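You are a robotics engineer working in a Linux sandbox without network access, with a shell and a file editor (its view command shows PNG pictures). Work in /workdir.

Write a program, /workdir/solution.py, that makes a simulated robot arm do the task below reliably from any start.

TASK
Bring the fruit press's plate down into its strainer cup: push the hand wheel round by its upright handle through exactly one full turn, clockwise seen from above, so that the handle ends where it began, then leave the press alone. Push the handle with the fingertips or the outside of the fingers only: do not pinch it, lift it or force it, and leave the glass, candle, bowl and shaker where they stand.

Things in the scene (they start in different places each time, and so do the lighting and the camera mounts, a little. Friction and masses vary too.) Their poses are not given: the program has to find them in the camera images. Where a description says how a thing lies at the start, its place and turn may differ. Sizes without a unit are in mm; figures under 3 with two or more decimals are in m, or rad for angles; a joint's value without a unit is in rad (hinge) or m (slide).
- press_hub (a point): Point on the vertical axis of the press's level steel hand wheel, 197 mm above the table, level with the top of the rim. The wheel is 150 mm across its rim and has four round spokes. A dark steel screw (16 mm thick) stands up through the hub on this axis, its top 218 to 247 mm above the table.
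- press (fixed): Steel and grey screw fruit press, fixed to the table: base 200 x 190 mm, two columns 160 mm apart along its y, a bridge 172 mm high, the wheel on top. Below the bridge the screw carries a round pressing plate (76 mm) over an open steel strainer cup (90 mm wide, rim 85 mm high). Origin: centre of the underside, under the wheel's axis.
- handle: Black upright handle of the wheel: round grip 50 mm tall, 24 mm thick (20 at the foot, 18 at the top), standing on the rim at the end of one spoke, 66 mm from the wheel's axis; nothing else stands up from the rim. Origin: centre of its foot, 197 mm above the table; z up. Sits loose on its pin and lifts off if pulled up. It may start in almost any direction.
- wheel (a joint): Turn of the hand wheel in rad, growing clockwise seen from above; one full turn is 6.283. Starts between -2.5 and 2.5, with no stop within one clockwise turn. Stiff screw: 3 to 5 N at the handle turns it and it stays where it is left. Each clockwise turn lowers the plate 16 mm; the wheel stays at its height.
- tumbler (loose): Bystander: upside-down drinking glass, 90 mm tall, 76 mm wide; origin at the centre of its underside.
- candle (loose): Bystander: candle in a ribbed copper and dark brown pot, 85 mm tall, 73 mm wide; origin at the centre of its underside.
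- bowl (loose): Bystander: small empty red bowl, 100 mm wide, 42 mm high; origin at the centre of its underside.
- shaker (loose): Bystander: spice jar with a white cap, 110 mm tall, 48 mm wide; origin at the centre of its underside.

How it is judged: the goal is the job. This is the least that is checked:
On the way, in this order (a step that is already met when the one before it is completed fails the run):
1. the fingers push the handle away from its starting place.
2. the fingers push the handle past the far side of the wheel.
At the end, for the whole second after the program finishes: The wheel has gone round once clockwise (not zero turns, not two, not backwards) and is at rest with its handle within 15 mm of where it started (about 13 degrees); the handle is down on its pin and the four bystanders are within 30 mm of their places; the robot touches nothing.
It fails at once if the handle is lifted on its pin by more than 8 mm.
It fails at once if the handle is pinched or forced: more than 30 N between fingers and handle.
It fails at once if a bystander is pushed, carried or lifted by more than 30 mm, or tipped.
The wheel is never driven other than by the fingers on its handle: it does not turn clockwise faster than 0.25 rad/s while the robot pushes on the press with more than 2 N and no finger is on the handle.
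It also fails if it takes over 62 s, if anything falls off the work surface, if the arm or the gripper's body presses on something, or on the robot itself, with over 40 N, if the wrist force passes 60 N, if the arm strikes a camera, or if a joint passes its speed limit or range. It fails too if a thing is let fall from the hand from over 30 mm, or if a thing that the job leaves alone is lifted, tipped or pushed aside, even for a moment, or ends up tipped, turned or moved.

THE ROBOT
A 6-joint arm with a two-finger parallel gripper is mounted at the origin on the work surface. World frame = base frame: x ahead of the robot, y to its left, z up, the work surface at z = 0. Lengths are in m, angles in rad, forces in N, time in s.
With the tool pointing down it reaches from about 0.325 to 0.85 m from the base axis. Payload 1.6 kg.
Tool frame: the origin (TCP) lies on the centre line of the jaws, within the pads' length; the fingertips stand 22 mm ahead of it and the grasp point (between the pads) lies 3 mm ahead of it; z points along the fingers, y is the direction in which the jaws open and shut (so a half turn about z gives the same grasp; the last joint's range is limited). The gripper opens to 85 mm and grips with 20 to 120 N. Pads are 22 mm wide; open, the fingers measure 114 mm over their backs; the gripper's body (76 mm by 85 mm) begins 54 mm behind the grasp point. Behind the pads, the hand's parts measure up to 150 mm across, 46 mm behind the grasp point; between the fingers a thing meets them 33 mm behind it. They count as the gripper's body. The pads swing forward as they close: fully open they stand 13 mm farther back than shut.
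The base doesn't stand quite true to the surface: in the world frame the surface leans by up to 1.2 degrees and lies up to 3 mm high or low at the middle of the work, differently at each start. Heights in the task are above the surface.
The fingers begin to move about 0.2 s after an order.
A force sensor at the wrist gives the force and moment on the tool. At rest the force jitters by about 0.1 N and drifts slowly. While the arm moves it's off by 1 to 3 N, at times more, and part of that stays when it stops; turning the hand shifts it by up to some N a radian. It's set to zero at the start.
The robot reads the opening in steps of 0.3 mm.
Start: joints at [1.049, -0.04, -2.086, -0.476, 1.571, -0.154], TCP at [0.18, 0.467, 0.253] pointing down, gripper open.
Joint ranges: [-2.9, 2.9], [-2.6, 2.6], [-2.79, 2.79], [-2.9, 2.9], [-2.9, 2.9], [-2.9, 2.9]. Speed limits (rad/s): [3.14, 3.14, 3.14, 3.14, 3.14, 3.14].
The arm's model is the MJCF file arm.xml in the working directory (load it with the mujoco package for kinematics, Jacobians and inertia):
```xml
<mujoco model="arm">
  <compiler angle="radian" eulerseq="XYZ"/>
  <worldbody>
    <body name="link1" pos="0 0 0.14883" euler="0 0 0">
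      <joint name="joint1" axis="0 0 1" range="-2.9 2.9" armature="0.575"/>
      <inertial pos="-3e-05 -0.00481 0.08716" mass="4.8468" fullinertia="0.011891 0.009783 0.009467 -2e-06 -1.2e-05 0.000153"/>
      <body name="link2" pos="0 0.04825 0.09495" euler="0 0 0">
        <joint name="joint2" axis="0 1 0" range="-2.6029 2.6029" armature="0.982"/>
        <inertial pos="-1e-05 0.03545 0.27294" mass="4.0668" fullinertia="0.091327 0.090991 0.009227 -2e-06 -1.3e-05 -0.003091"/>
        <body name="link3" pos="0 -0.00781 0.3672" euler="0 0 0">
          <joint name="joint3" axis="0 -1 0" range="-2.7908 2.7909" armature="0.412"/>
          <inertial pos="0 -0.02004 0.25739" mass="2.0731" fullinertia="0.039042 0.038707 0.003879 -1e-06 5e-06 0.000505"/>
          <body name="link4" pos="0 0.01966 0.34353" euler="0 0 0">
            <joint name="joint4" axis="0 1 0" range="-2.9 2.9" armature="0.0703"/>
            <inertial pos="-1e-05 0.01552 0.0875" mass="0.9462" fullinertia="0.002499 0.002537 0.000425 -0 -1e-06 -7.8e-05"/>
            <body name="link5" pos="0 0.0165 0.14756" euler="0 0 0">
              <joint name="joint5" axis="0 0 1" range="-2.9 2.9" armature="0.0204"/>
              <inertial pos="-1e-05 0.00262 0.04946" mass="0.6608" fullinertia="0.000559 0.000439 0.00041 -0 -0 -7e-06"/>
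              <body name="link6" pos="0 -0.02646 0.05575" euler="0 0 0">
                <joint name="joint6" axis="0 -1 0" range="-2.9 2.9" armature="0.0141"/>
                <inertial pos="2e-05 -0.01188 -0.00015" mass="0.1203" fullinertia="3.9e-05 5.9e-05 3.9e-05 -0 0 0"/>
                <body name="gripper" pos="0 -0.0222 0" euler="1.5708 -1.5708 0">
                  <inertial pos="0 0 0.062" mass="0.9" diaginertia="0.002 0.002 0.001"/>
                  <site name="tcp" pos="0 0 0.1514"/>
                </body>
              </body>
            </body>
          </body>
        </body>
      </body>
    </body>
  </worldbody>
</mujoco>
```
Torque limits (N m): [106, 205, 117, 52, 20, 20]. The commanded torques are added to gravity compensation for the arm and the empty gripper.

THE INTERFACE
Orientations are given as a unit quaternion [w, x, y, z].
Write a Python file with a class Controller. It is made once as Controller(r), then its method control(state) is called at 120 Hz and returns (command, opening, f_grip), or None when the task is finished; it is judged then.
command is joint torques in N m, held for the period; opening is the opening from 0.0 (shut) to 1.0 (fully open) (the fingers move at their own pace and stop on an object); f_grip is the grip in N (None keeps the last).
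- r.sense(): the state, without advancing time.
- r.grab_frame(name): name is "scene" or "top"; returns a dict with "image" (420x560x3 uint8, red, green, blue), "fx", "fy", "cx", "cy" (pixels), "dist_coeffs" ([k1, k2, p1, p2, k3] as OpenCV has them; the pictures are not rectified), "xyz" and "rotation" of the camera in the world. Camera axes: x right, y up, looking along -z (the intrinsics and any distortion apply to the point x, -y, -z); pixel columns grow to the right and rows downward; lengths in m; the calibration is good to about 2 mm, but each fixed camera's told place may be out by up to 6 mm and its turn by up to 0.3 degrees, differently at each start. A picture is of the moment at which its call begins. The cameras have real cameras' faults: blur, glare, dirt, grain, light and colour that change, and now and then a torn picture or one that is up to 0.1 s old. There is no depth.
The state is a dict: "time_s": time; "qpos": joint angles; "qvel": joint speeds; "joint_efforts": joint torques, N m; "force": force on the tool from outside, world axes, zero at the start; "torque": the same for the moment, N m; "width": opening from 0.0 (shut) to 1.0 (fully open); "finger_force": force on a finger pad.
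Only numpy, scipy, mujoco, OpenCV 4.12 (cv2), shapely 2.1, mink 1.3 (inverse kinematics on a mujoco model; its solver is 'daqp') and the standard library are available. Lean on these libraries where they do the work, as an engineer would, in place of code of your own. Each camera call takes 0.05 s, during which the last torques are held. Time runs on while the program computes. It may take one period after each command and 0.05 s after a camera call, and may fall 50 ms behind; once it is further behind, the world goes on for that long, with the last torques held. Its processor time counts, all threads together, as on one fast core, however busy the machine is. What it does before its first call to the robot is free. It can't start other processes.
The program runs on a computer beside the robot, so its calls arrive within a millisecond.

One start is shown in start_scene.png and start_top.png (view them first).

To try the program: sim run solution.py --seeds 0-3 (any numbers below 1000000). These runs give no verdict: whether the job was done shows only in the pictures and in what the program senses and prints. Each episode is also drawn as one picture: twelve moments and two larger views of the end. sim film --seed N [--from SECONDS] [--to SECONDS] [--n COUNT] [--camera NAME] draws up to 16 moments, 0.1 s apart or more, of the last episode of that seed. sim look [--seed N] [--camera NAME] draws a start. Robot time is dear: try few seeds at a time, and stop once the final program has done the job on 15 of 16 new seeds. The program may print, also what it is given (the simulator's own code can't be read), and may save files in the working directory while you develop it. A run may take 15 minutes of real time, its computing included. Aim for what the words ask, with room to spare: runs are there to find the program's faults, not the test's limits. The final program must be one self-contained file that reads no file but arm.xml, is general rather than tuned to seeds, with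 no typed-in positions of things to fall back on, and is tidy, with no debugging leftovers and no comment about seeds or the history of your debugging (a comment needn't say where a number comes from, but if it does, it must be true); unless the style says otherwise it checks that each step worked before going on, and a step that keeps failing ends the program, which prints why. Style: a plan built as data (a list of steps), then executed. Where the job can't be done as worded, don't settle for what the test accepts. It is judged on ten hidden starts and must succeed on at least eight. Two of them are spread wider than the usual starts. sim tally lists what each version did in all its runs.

View /workdir/start_scene.png

View /workdir/start_top.png

```bash
cd /workdir; ls -la; sim --help; sim run --help; sim look --help; sim film --help; nproc; python -V
```

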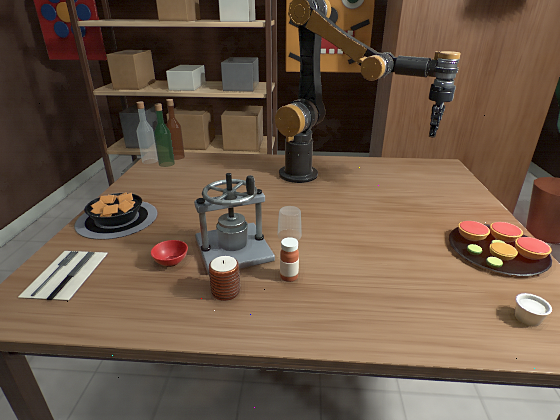

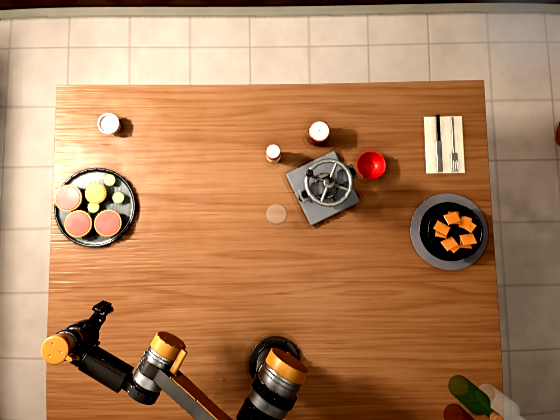

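```text
total 596
drwxr-xr-x  3 agent agent   4096 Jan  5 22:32 .
drwxr-xr-x 23 root  root    4096 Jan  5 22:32 ..
-rw-r--r--  1 agent agent   2099 Jan  1  1970 arm.xml
drwxr-xr-x  2 agent agent   4096 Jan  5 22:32 pics
-rw-r--r--  1 agent agent 342677 Jan  1  1970 start_scene.png
-rw-r--r--  1 agent agent 248853 Jan  1  1970 start_top.png
usage: sim [-h] {run,look,film,tally} ...

positional arguments:
  {run,look,film,tally}

options:
  -h, --help            show this help message and exit
usage: sim run [-h] [--seeds SEEDS] [--film] program

positional arguments:
  program

options:
  -h, --help     show this help message and exit
  --seeds SEEDS
  --film
usage: sim look [-h] [--seed SEED] [--camera CAMERA]

options:
  -h, --help       show this help message and exit
  --seed SEED
  --camera CAMERA
usage: sim film [-h] [--seed SEED] [--from START] [--to STOP] [--n N]
                [--camera CAMERA]

options:
  -h, --help       show this help message and exit
  --seed SEED
  --from START
  --to STOP
  --n N
  --camera CAMERA
4
Python 3.13.15
```

```bash
cd /workdir; mkdir -p data; cat > cap.py <<'E'
import numpy as np, pickle, time
class Controller:
    def __init__(s,r):
        s.r=r; s.q0=np.array(r.sense()['qpos']); s.fr=[]; s.n=0
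    def control(s,st):
        s.n+=1
        if s.n==1: print(st)
        if s.n%6==0:
            name=['top','scene'][len(s.fr)%2]
            s.fr.append((name,s.r.grab_frame(name)))
        if len(s.fr)>=10:
            fn='data/%d.pkl'%time.time_ns()
            pickle.dump(s.fr,open(fn,'wb')); print(fn, st['qpos']-s.q0, st['time_s'])
            return None
        return np.zeros(6),1.0,None
E
time sim run cap.py --seeds 0-11; ls data pics
```

```text
seed 0: ran (2.29 s)
  peaks (forces smoothed over 0.04 s; joint_speed as a share of its limit): {'wrist_N': 0.27, 'joint_speed': 0.01}
  printed:
    {'time_s': 0.0, 'qpos': array([ 1.05007497, -0.03799644, -2.08868674, -0.47344401,  1.57073642,
           -0.15380948]), 'qvel': array([ 6.44291306e-04, -3.71797457e-04, -1.30191982e-03, -5.27308086e-04,
           -1.07101530e-03, -4.49235537e-05]), 'joint_efforts': array([-3.86166633e-02, -1.53219235e+01,  1.64686419e+01, -4.27200968e+00,
           -7.13840635e-03,  3.14612643e-03]), 'force': array([0., 0., 0.]), 'torque': array([-8.99642310e-05, -1.26582547e-03,  7.65710992e-04]), 'finger_force': 0.0, 'width': 1.0011709601873535}
    data/1799188341207311085.pkl [ 1.10844091e-05  5.65658560e-06 -6.29002396e-06 -4.50174090e-06
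      2.32110826e-06  6.18434386e-06] 0.9417
seed 1: ran (2.29 s)
  peaks (forces smoothed over 0.04 s; joint_speed as a share of its limit): {'wrist_N': 0.32, 'joint_speed': 0.01}
  printed:
    {'time_s': 0.0, 'qpos': array([ 1.05036521, -0.0379882 , -2.08868886, -0.47345228,  1.57256382,
           -0.15379769]), 'qvel': array([-2.42334275e-04,  2.52880795e-04, -1.11018685e-03, -5.27339581e-05,
            1.39299540e-03,  1.07671598e-03]), 'joint_efforts': array([-2.63881717e-01, -1.49934896e+01,  1.65903996e+01, -4.28367413e+00,
           -2.86860637e-02,  7.35008044e-03]), 'force': array([0., 0., 0.]), 'torque': array([0.01467164, 0.00978053, 0.00552843]), 'finger_force': 0.0, 'width': 1.0011709601873535}
    data/1799188341253112728.pkl [-5.78012648e-06  8.88353571e-06 -3.76970552e-06  1.34416239e-05
      1.37142747e-06 -3.76836161e-06] 0.9417
seed 2: ran (2.29 s)
  peaks (forces smoothed over 0.04 s; joint_speed as a share of its limit): {'wrist_N': 0.28, 'joint_speed': 0.01}
  printed:
    {'time_s': 0.0, 'qpos': array([ 1.04930181, -0.03799336, -2.08869059, -0.47344396,  1.57089226,
           -0.15379392]), 'qvel': array([-0.00040218, -0.00054751,  0.00079342,  0.00046062,  0.0007717 ,
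           -0.00098733]), 'joint_efforts': array([ 1.57207655e-02, -1.54163903e+01,  1.64407001e+01, -4.26885829e+00,
           -4.43750792e-03, -5.70456832e-03]), 'force': array([0., 0., 0.]), 'torque': array([-0.00022523,  0.00213147,  0.00160733]), 'finger_force': 0.0, 'width': 1.0011709601873535}
    data/1799188341177278654.pkl [-8.30092303e-06 -1.11905862e-06 -1.21858645e-05  5.83781120e-06
      7.59267043e-06 -1.73976664e-06] 0.9417
seed 3: ran (2.29 s)
  peaks (forces smoothed over 0.04 s; joint_speed as a share of its limit): {'wrist_N': 0.31, 'joint_speed': 0.01}
  printed:
    {'time_s': 0.0, 'qpos': array([ 1.04802969, -0.03800042, -2.0886992 , -0.47344084,  1.56901276,
           -0.15380011]), 'qvel': array([-0.00061201,  0.00066718,  0.00012206,  0.00072005, -0.00025439,
           -0.00068104]), 'joint_efforts': array([ 3.10847289e-01, -1.54295108e+01,  1.64372819e+01, -4.26122935e+00,
            5.18395936e-02, -1.13234227e-03]), 'force': array([0., 0., 0.]), 'torque': array([-0.01155017,  0.00180907,  0.00880498]), 'finger_force': 0.0, 'width': 1.0011709601873535}
    data/1799188341178715555.pkl [-5.46771855e-06  1.16936894e-06 -5.75271528e-06  4.14377645e-08
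     -8.59146779e-06  2.38480811e-06] 0.9417
seed 4: ran (2.29 s)
  peaks (forces smoothed over 0.04 s; joint_speed as a share of its limit): {'wrist_N': 0.27, 'joint_speed': 0.01}
  printed:
    {'time_s': 0.0, 'qpos': array([ 1.05036224, -0.03798929, -2.08869093, -0.47344259,  1.57214529,
           -0.15380056]), 'qvel': array([-0.00013721,  0.00033061, -0.00038193, -0.00056946, -0.00059622,
            0.00026432]), 'joint_efforts': array([-1.81390170e-01, -1.50071571e+01,  1.65866007e+01, -4.28256207e+00,
           -1.45957256e-02, -4.38433561e-03]), 'force': array([0., 0., 0.]), 'torque': array([ 0.00204891, -0.00383214,  0.01793255]), 'finger_force': 0.0, 'width': 1.0011709601873535}
    data/1799188346430246541.pkl [-6.25276739e-07  2.46626738e-06 -1.01684100e-05 -3.70766047e-06
     -2.40916148e-06 -3.79154512e-06] 0.9417
seed 5: ran (2.29 s)
  peaks (forces smoothed over 0.04 s; joint_speed as a share of its limit): {'wrist_N': 0.28, 'joint_speed': 0.01}
  printed:
    {'time_s': 0.0, 'qpos': array([ 1.05035758, -0.03799631, -2.08869247, -0.47345129,  1.57249557,
           -0.15380571]), 'qvel': array([ 3.51589993e-04,  1.37915312e-03, -6.46786896e-04, -1.15310806e-03,
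            3.89281735e-04, -6.24841352e-05]), 'joint_efforts': array([-5.77301572e-02, -1.54581723e+01,  1.64220709e+01, -4.26089696e+00,
           -1.68043763e-02,  3.66429478e-03]), 'force': array([0., 0., 0.]), 'torque': array([-0.01725812, -0.00606987, -0.00147236]), 'finger_force': 0.0, 'width': 1.0011709601873535}
    data/1799188346764457630.pkl [-1.82982887e-06  5.79382231e-06 -3.87218306e-06  1.34718027e-05
     -8.73280142e-07  5.51817069e-06] 0.9417
seed 6: ran (2.29 s)
  peaks (forces smoothed over 0.04 s; joint_speed as a share of its limit): {'wrist_N': 0.31, 'joint_speed': 0.01}
  printed:
    {'time_s': 0.0, 'qpos': array([ 1.05035939, -0.03799373, -2.08868971, -0.47344942,  1.57255405,
           -0.15379502]), 'qvel': array([-6.89570755e-04,  1.13202114e-03,  7.26513313e-05, -6.74570594e-04,
           -4.12700711e-04,  3.60100000e-04]), 'joint_efforts': array([-2.45463802e-01, -1.51024361e+01,  1.65530841e+01, -4.27087501e+00,
           -2.79665712e-02,  3.51406186e-03]), 'force': array([0., 0., 0.]), 'torque': array([ 0.0021346 , -0.01154941,  0.00796374]), 'finger_force': 0.0, 'width': 1.0011709601873535}
    data/1799188346872221787.pkl [ 1.75357975e-06  5.11347009e-06 -6.25628544e-06  4.17551996e-06
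      8.82557399e-06 -4.33424636e-06] 0.9417
seed 7: ran (2.29 s)
  peaks (forces smoothed over 0.04 s; joint_speed as a share of its limit): {'wrist_N': 0.27, 'joint_speed': 0.01}
  printed:
    {'time_s': 0.0, 'qpos': array([ 1.04804202, -0.03799473, -2.08869556, -0.47345071,  1.56940691,
           -0.15380462]), 'qvel': array([-5.08109463e-04,  7.52877320e-05,  4.95613509e-05,  1.16439246e-04,
            1.05706981e-03, -7.84611593e-04]), 'joint_efforts': array([ 1.01468183e-01, -1.55009005e+01,  1.64014414e+01, -4.24749064e+00,
           -8.31972911e-03, -1.10440146e-02]), 'force': array([0., 0., 0.]), 'torque': array([ 0.01361011, -0.00474391, -0.01256626]), 'finger_force': 0.0, 'width': 1.0011709601873535}
    data/1799188346997665637.pkl [ 2.89005984e-06 -5.26966228e-06 -6.26657944e-06  8.03993610e-06
     -3.29161843e-06 -4.09532476e-06] 0.9417
seed 8: ran (2.29 s)
  peaks (forces smoothed over 0.04 s; joint_speed as a share of its limit): {'wrist_N': 0.28, 'joint_speed': 0.01}
  printed:
    {'time_s': 0.0, 'qpos': array([ 1.05035792, -0.03799392, -2.08870011, -0.47344353,  1.57194867,
           -0.15379381]), 'qvel': array([-4.39076240e-04,  4.42452324e-04,  4.00796290e-05,  1.49209108e-05,
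            2.41574484e-05,  2.72934467e-04]), 'joint_efforts': array([-1.10879328e-01, -1.50860310e+01,  1.65503901e+01, -4.26522252e+00,
           -1.27859487e-02, -2.81010383e-03]), 'force': array([0., 0., 0.]), 'torque': array([-0.01293807,  0.00453119,  0.00274748]), 'finger_force': 0.0, 'width': 1.0011709601873535}
    data/1799188351627820968.pkl [-3.91851014e-06  3.13668065e-06  2.04818108e-06 -5.33745784e-06
     -2.69053874e-06 -1.14947046e-06] 0.9417
seed 9: ran (2.29 s)
  peaks (forces smoothed over 0.04 s; joint_speed as a share of its limit): {'wrist_N': 0.27, 'joint_speed': 0.01}
  printed:
    {'time_s': 0.0, 'qpos': array([ 1.05036736, -0.03799542, -2.08868477, -0.47343896,  1.57207911,
           -0.15379711]), 'qvel': array([-9.12108052e-04, -3.79014449e-04, -3.97201104e-04, -8.17851985e-05,
            2.16053247e-04, -6.55542924e-04]), 'joint_efforts': array([-2.03427975e-01, -1.49286755e+01,  1.66139780e+01, -4.29223210e+00,
           -1.96093250e-02,  1.03760421e-02]), 'force': array([0., 0., 0.]), 'torque': array([ 0.00279803, -0.00693361, -0.00656063]), 'finger_force': 0.0, 'width': 1.0011709601873535}
    data/1799188352292725254.pkl [-7.33559361e-06  4.36909045e-06 -9.85992143e-06 -2.22448185e-06
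      6.93218666e-06 -4.89106466e-06] 0.9417
seed 10: ran (2.29 s)
  peaks (forces smoothed over 0.04 s; joint_speed as a share of its limit): {'wrist_N': 0.29, 'joint_speed': 0.01}
  printed:
    {'time_s': 0.0, 'qpos': array([ 1.05036397, -0.03798382, -2.08868989, -0.47344384,  1.5725705 ,
           -0.15380365]), 'qvel': array([ 4.18670613e-04,  4.05999475e-04,  7.75079080e-04, -4.33939427e-04,
            3.16035640e-04,  1.57539635e-05]), 'joint_efforts': array([-2.49368925e-01, -1.51777259e+01,  1.65200858e+01, -4.26811590e+00,
           -2.95744763e-02,  2.99935496e-04]), 'force': array([0., 0., 0.]), 'torque': array([-0.01214957,  0.00782247,  0.00667413]), 'finger_force': 0.0, 'width': 1.0011709601873535}
    data/1799188352391427005.pkl [-5.36469907e-06 -2.58208623e-06 -6.85878024e-06  6.38731864e-06
     -4.48461849e-06 -8.04995163e-07] 0.9417
seed 11: ran (2.29 s)
  peaks (forces smoothed over 0.04 s; joint_speed as a share of its limit): {'wrist_N': 0.28, 'joint_speed': 0.01}
  printed:
    {'time_s': 0.0, 'qpos': array([ 1.04804878, -0.03799759, -2.08870133, -0.47345516,  1.56983867,
           -0.15379395]), 'qvel': array([ 0.00053192, -0.0003132 , -0.00116456, -0.00108961, -0.00019371,
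           -0.00033538]), 'joint_efforts': array([  0.1389875 , -15.12626462,  16.53600923,  -4.26501025,
             0.01841213,  -0.01674796]), 'force': array([0., 0., 0.]), 'torque': array([ 0.00795013, -0.01469372, -0.01312286]), 'finger_force': 0.0, 'width': 1.0011709601873535}
    data/1799188352633569958.pkl [-5.40132494e-06  3.43497685e-06 -2.41290674e-06  1.97988033e-05
     -7.71466221e-06 -6.63888674e-06] 0.9417
seed 0 drawn, picture: /workdir/pics/film_12_0.png
seed 1 drawn, picture: /workdir/pics/film_12_1.png
seed 2 drawn, picture: /workdir/pics/film_12_2.png
seed 3 drawn, picture: /workdir/pics/film_12_3.png
seed 4 drawn, picture: /workdir/pics/film_12_4.png
seed 5 drawn, picture: /workdir/pics/film_12_5.png
seed 6 drawn, picture: /workdir/pics/film_12_6.png
seed 7 drawn, picture: /workdir/pics/film_12_7.png
seed 8 drawn, picture: /workdir/pics/film_12_8.png
seed 9 drawn, picture: /workdir/pics/film_12_9.png
seed 10 drawn, picture: /workdir/pics/film_12_10.png
seed 11 drawn, picture: /workdir/pics/film_12_11.png
12 run
data:
1799188341177278654.pkl
1799188341178715555.pkl
1799188341207311085.pkl
1799188341253112728.pkl
1799188346430246541.pkl
1799188346764457630.pkl
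1799188346872221787.pkl
1799188346997665637.pkl
1799188351627820968.pkl
1799188352292725254.pkl
1799188352391427005.pkl
1799188352633569958.pkl

pics:
film_12_0.png
film_12_1.png
film_12_10.png
film_12_11.png
film_12_2.png
film_12_3.png
film_12_4.png
film_12_5.png
film_12_6.png
film_12_7.png
film_12_8.png
film_12_9.png

real	0m23.013s
user	0m0.025s
sys	0m0.000s
```

```bash
cd /workdir/data; i=0; for f in 207311085 253112728 177278654 178715555 430246541 764457630 872221787 997665637 627820968 292725254 391427005 633569958; do mv *$f.pkl s$i.pkl; i=$((i+1)); done; cd ..
cat > v.py <<'E'
import pickle,numpy as np,cv2
np.set_printoptions(precision=3,suppress=True)
for k,n in enumerate(['top','scene']):
    ims=[]
    for i in range(12):
        fr=pickle.load(open(f'data/s{i}.pkl','rb')); f=fr[k][1]
        if i<3: print(n,{a:b for a,b in f.items() if a!='image'})
        ims.append(f['image'][:,:,::-1])
    cv2.imwrite(f'pics/all_{n}.png',np.vstack([np.hstack(ims[j*3:j*3+3]) for j in range(4)]))
E
python v.py
```

View /workdir/pics/all_top.png

View /workdir/pics/all_scene.png

View /workdir/pics/film_12_0.png

```text
top {'fx': 419.3, 'fy': 419.3, 'cx': 281.16249999999997, 'cy': 184.29999999999998, 'dist_coeffs': array([ 0.16, -0.22,  0.  ,  0.  ,  0.  ]), 'xyz': array([ 0.428, -0.042,  1.461]), 'rotation': array([-0.703, -0.044,  0.037,  0.709])}
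top {'fx': 419.3, 'fy': 419.3, 'cx': 281.16249999999997, 'cy': 184.29999999999998, 'dist_coeffs': array([ 0.16, -0.22,  0.  ,  0.  ,  0.  ]), 'xyz': array([ 0.435, -0.014,  1.482]), 'rotation': array([-0.699, -0.038,  0.037,  0.713])}
top {'fx': 419.3, 'fy': 419.3, 'cx': 281.16249999999997, 'cy': 184.29999999999998, 'dist_coeffs': array([ 0.16, -0.22,  0.  ,  0.  ,  0.  ]), 'xyz': array([ 0.416, -0.019,  1.484]), 'rotation': array([ 0.711,  0.041, -0.047, -0.7  ])}
scene {'fx': 375.48, 'fy': 375.48, 'cx': 279.40375, 'cy': 208.130625, 'dist_coeffs': array([0., 0., 0., 0., 0.]), 'xyz': array([1.45 , 0.026, 0.642]), 'rotation': array([0.591, 0.348, 0.358, 0.633])}
scene {'fx': 375.48, 'fy': 375.48, 'cx': 279.40375, 'cy': 208.130625, 'dist_coeffs': array([0., 0., 0., 0., 0.]), 'xyz': array([1.462, 0.013, 0.586]), 'rotation': array([0.596, 0.364, 0.368, 0.614])}
scene {'fx': 375.48, 'fy': 375.48, 'cx': 279.40375, 'cy': 208.130625, 'dist_coeffs': array([0., 0., 0., 0., 0.]), 'xyz': array([1.466, 0.031, 0.628]), 'rotation': array([0.593, 0.341, 0.368, 0.63 ])}
```

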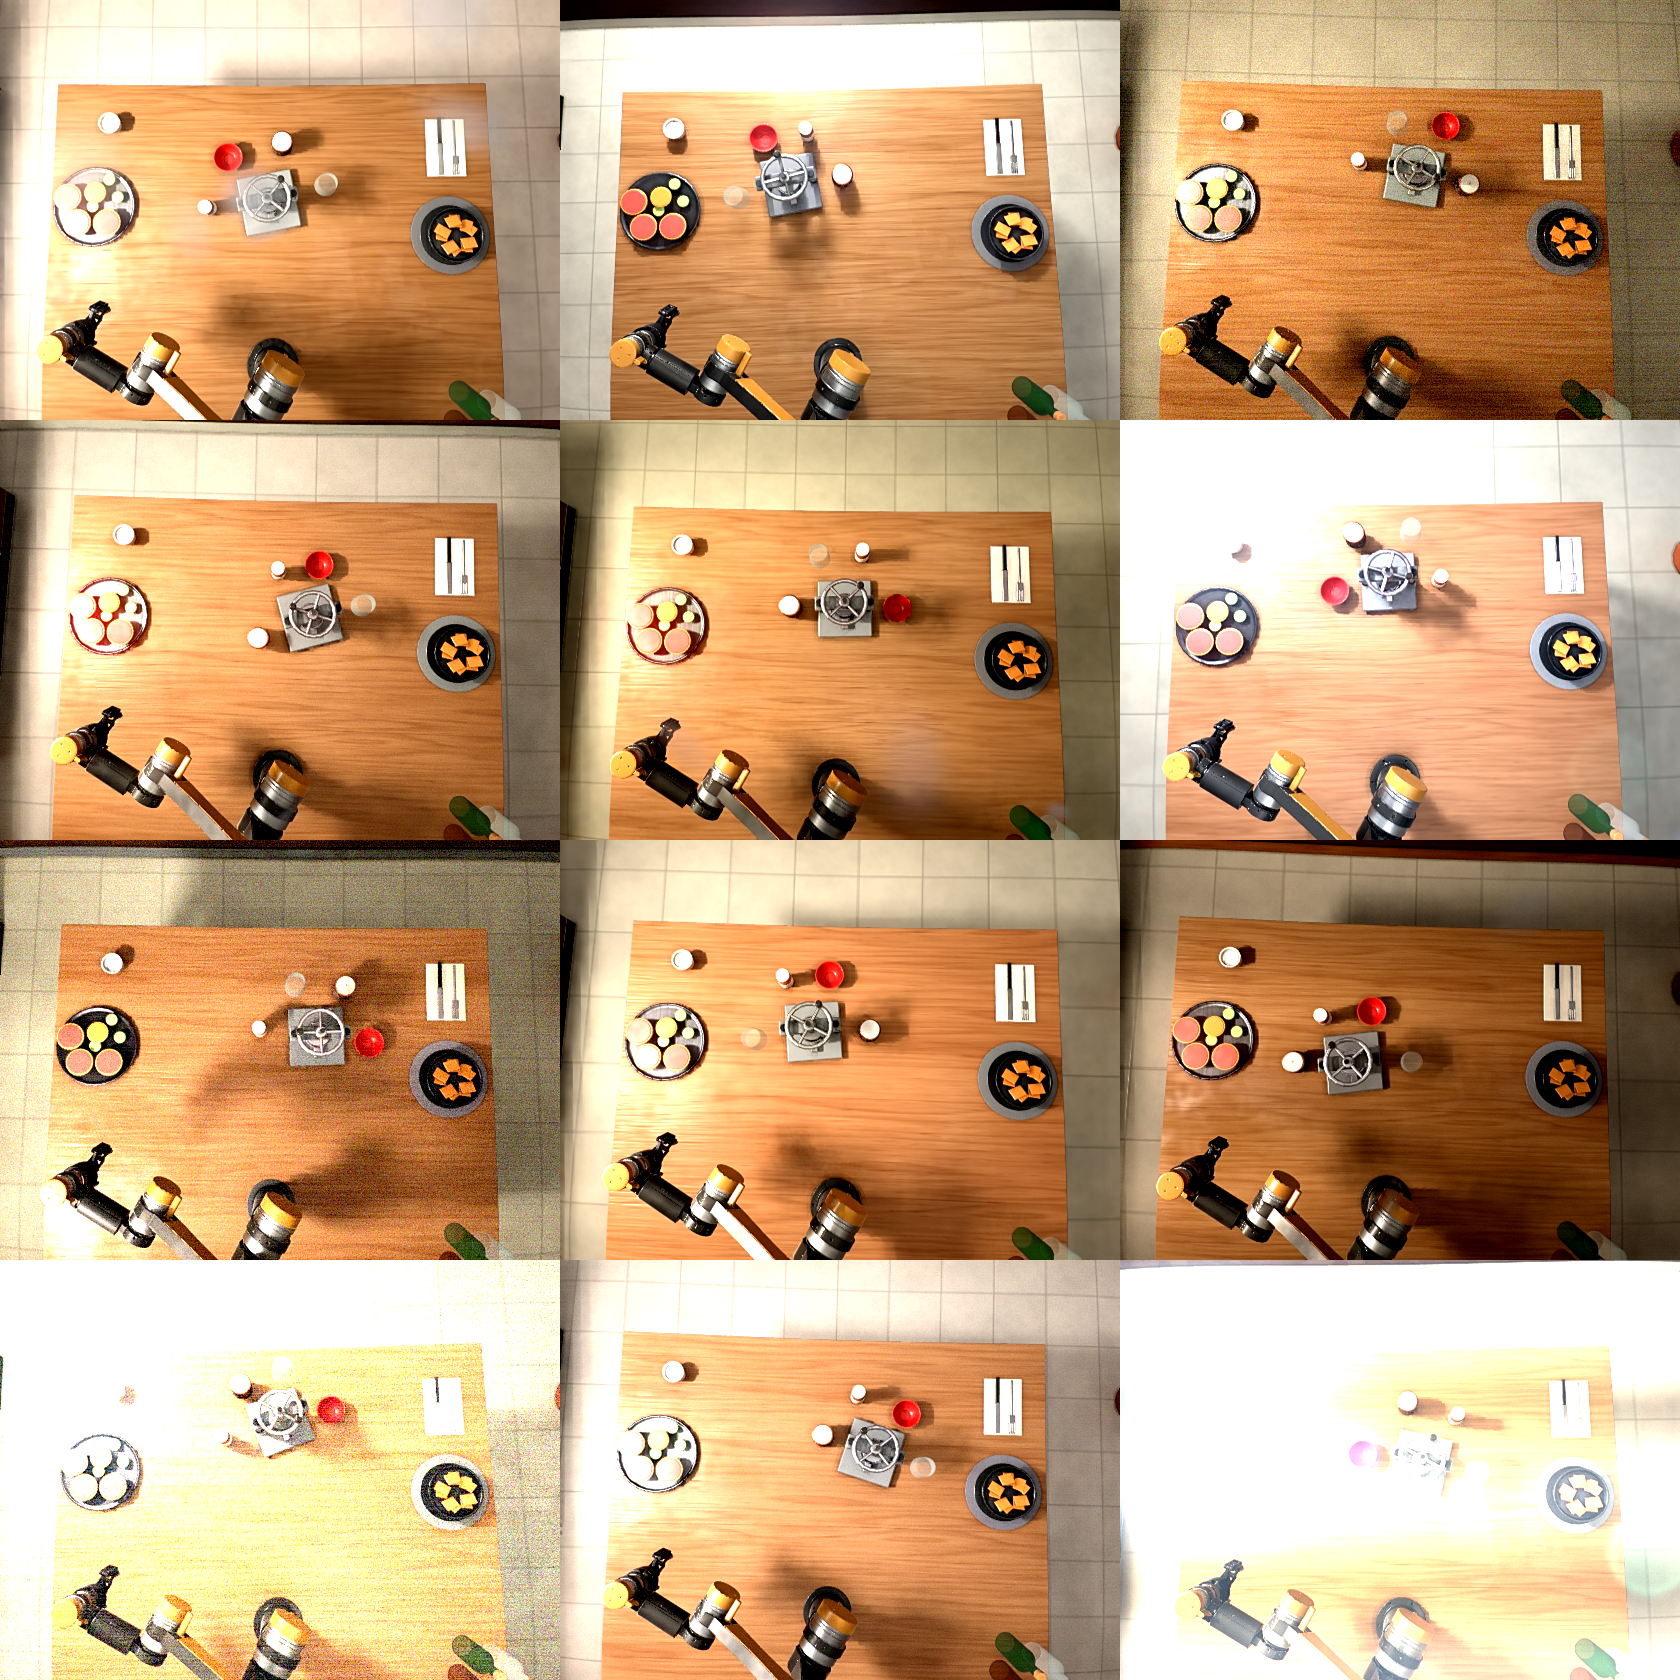

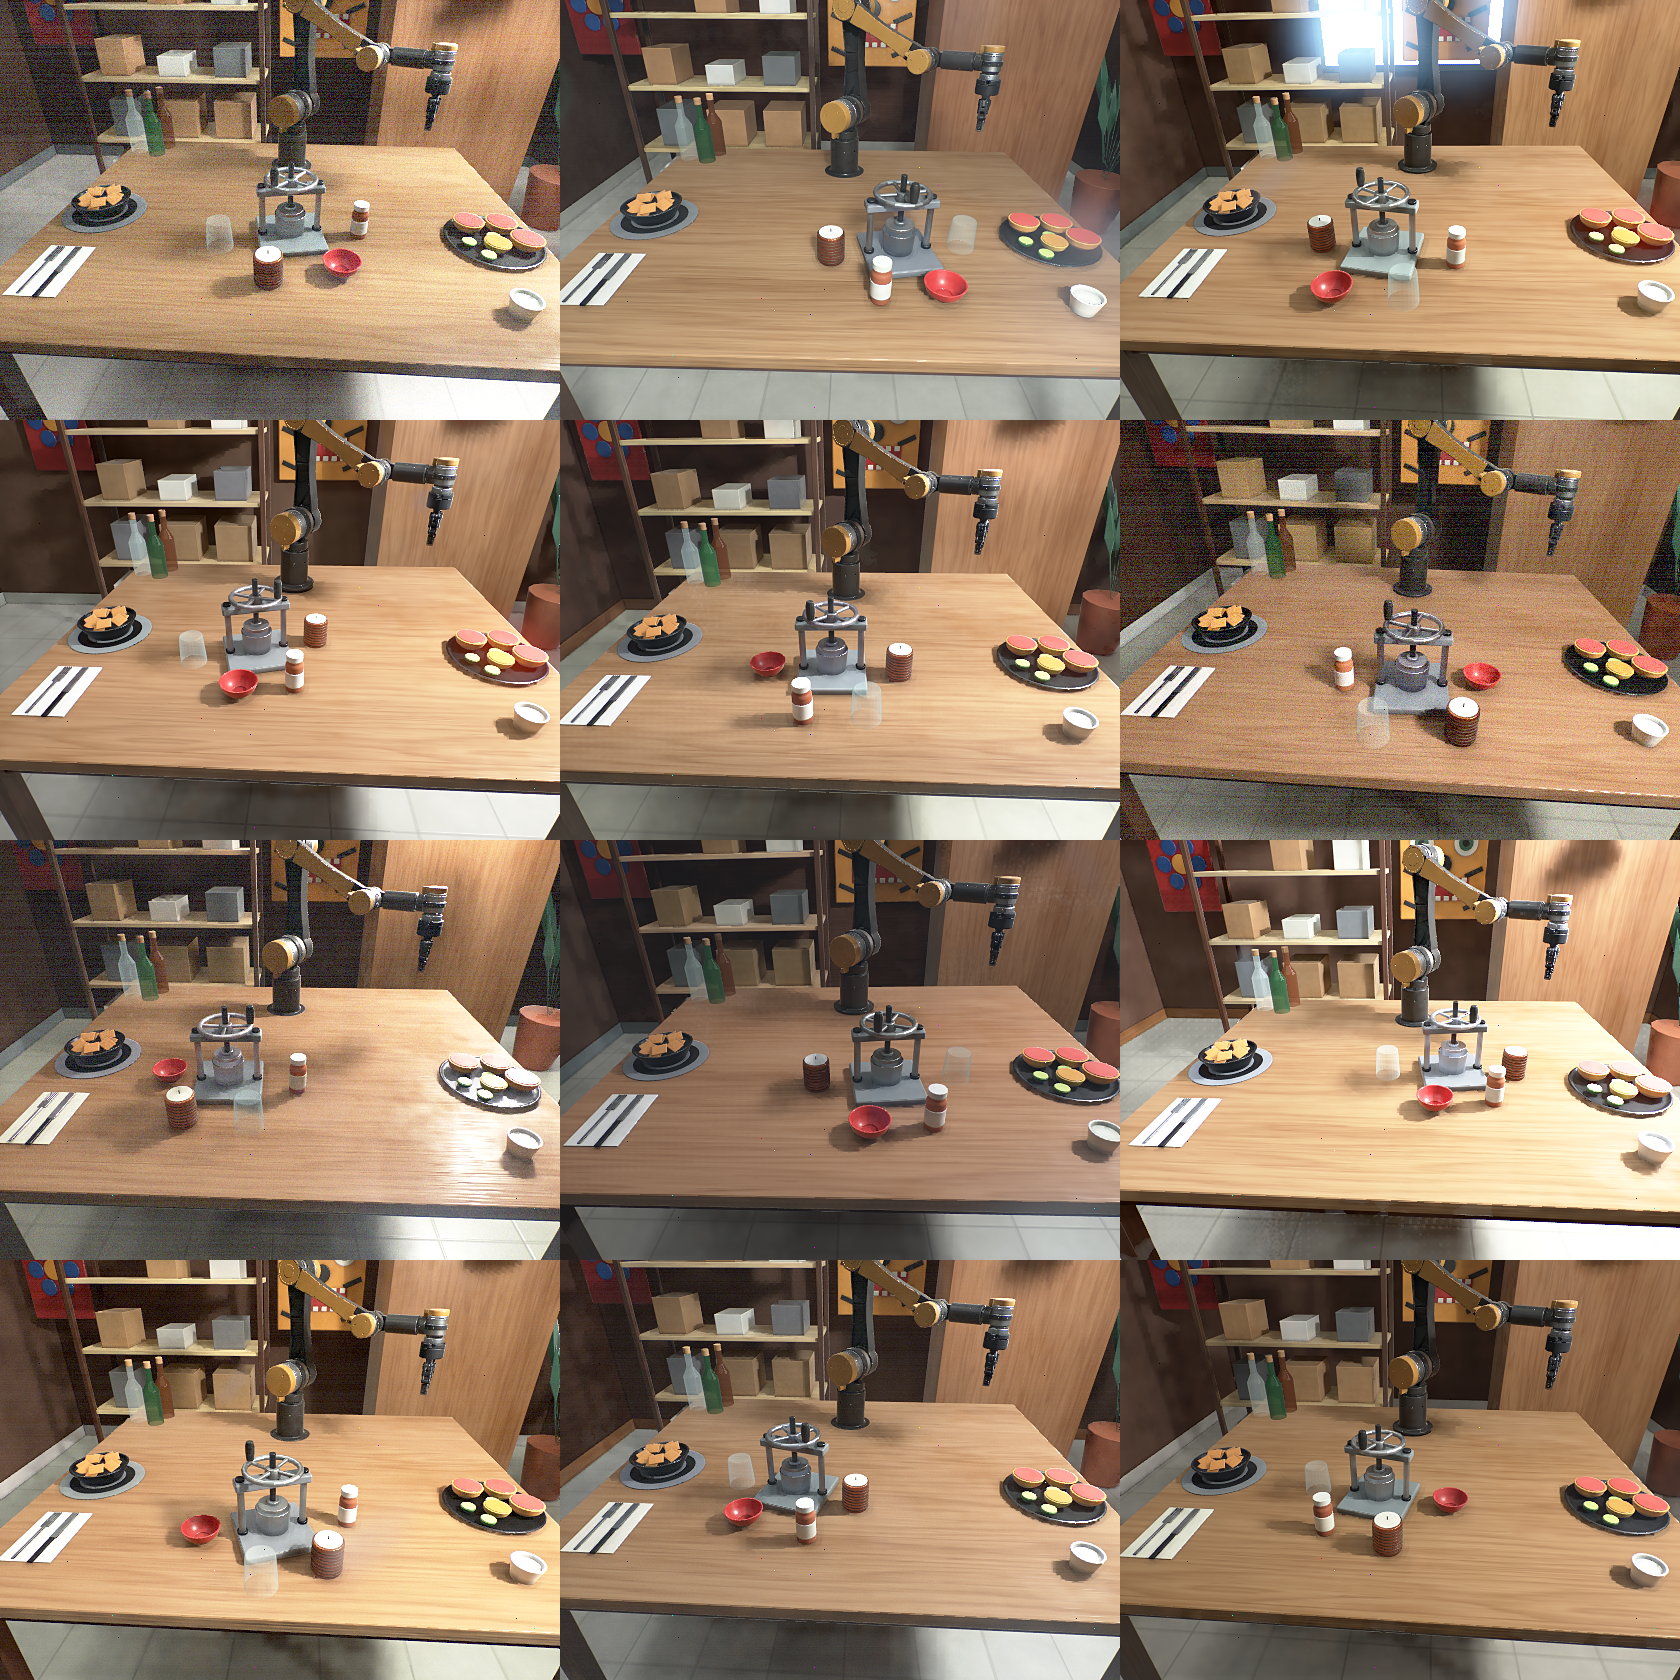

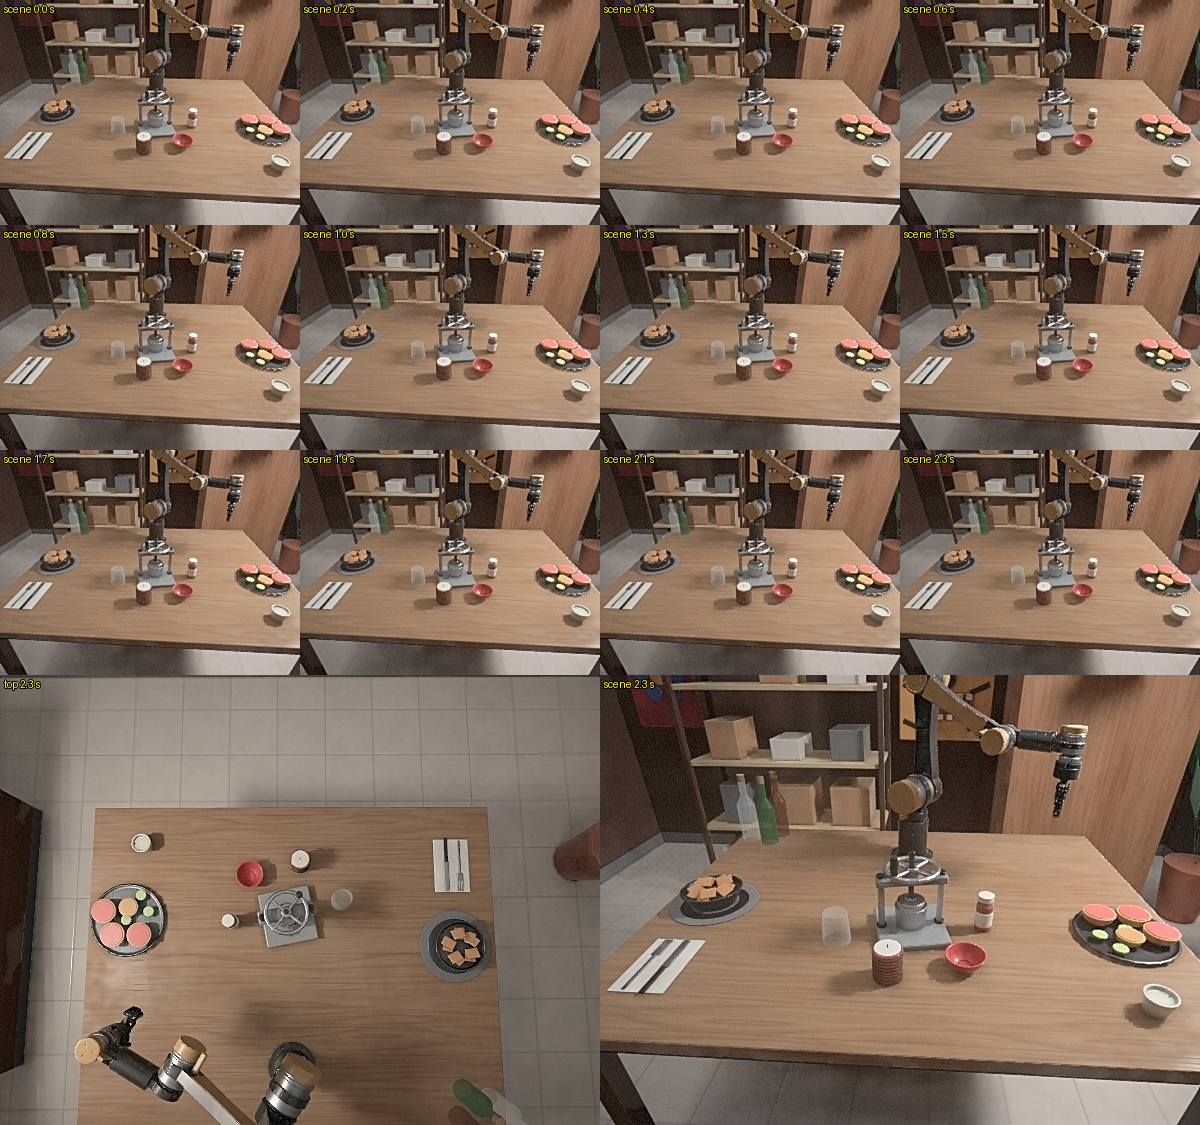

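```bash
cd /workdir; cat > v.py <<'E'
import pickle,numpy as np,cv2
from scipy.spatial.transform import Rotation as Rot
np.set_printoptions(precision=3,suppress=True)
def proj(f,P):
    R=Rot.from_quat(f['rotation'],scalar_first=True).as_matrix()
    c=(np.asarray(P)-f['xyz'])@R*[1,-1,-1]; u=c[...,:2]/c[...,2:]; r2=(u**2).sum(-1,keepdims=True); k=f['dist_coeffs']
    return u*(1+k[0]*r2+k[1]*r2**2)*[f['fx'],f['fy']]+[f['cx'],f['cy']]
px=[(267,197),(226,175),(297,168),(313,193),(285,182),(268,152),(320,190),(250,186),(227,220),(280,153),(318,187),(304,198)]
from scipy.optimize import least_squares
if __name__=='__main__':
  T=[];S=[]
  for i in range(12):
    fr=pickle.load(open(f'data/s{i}.pkl','rb'))
    c=least_squares(lambda p:proj(fr[0][1],[*p,.197])-px[i],[.5,0]).x; print(i,c,[round(f['image'].mean()) for n,f in fr])
    for k,L,z,w in((0,T,.197,45),(1,S,.13,60)):
        im=np.mean([f['image'] for n,f in fr[k::2]],0).astype(np.uint8)[:,:,::-1]
        u,v=proj(fr[k][1],[*c,z]).astype(int)
        L.append(cv2.resize(im[v-w:v+w,u-w:u+w],(480,480),interpolation=cv2.INTER_CUBIC))
  for n,ims in(('top',T),('scene',S)):
    cv2.imwrite(f'pics/all_{n}.png',np.vstack([np.hstack(ims[j*4:j*4+4]) for j in range(3)]))
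E
python v.py
```

View /workdir/pics/all_top.png

View /workdir/pics/all_scene.png

```text
0 [0.536 0.012] [167, 131, 167, 135, 167, 130, 167, 136, 167, 136]
1 [0.605 0.156] [163, 123, 163, 124, 163, 122, 163, 123, 163, 123]
2 [ 0.628 -0.077] [127, 127, 129, 127, 129, 127, 127, 128, 129, 127]
3 [ 0.527 -0.104] [150, 126, 150, 126, 150, 125, 150, 126, 150, 126]
4 [ 0.584 -0.022] [136, 122, 141, 120, 139, 122, 137, 121, 142, 120]
5 [0.664 0.011] [200, 112, 200, 112, 200, 113, 200, 112, 200, 113]
6 [ 0.565 -0.152] [141, 123, 138, 124, 138, 123, 141, 124, 137, 124]
7 [0.559 0.085] [154, 92, 154, 92, 153, 93, 154, 92, 153, 93]
8 [0.461 0.127] [83, 151, 85, 151, 80, 151, 85, 151, 83, 151]
9 [ 0.681 -0.02 ] [224, 131, 223, 131, 223, 131, 224, 131, 224, 131]
10 [ 0.55  -0.147] [173, 114, 173, 114, 173, 115, 173, 114, 173, 114]
11 [ 0.523 -0.078] [241, 101, 234, 101, 244, 101, 237, 101, 237, 101]
```

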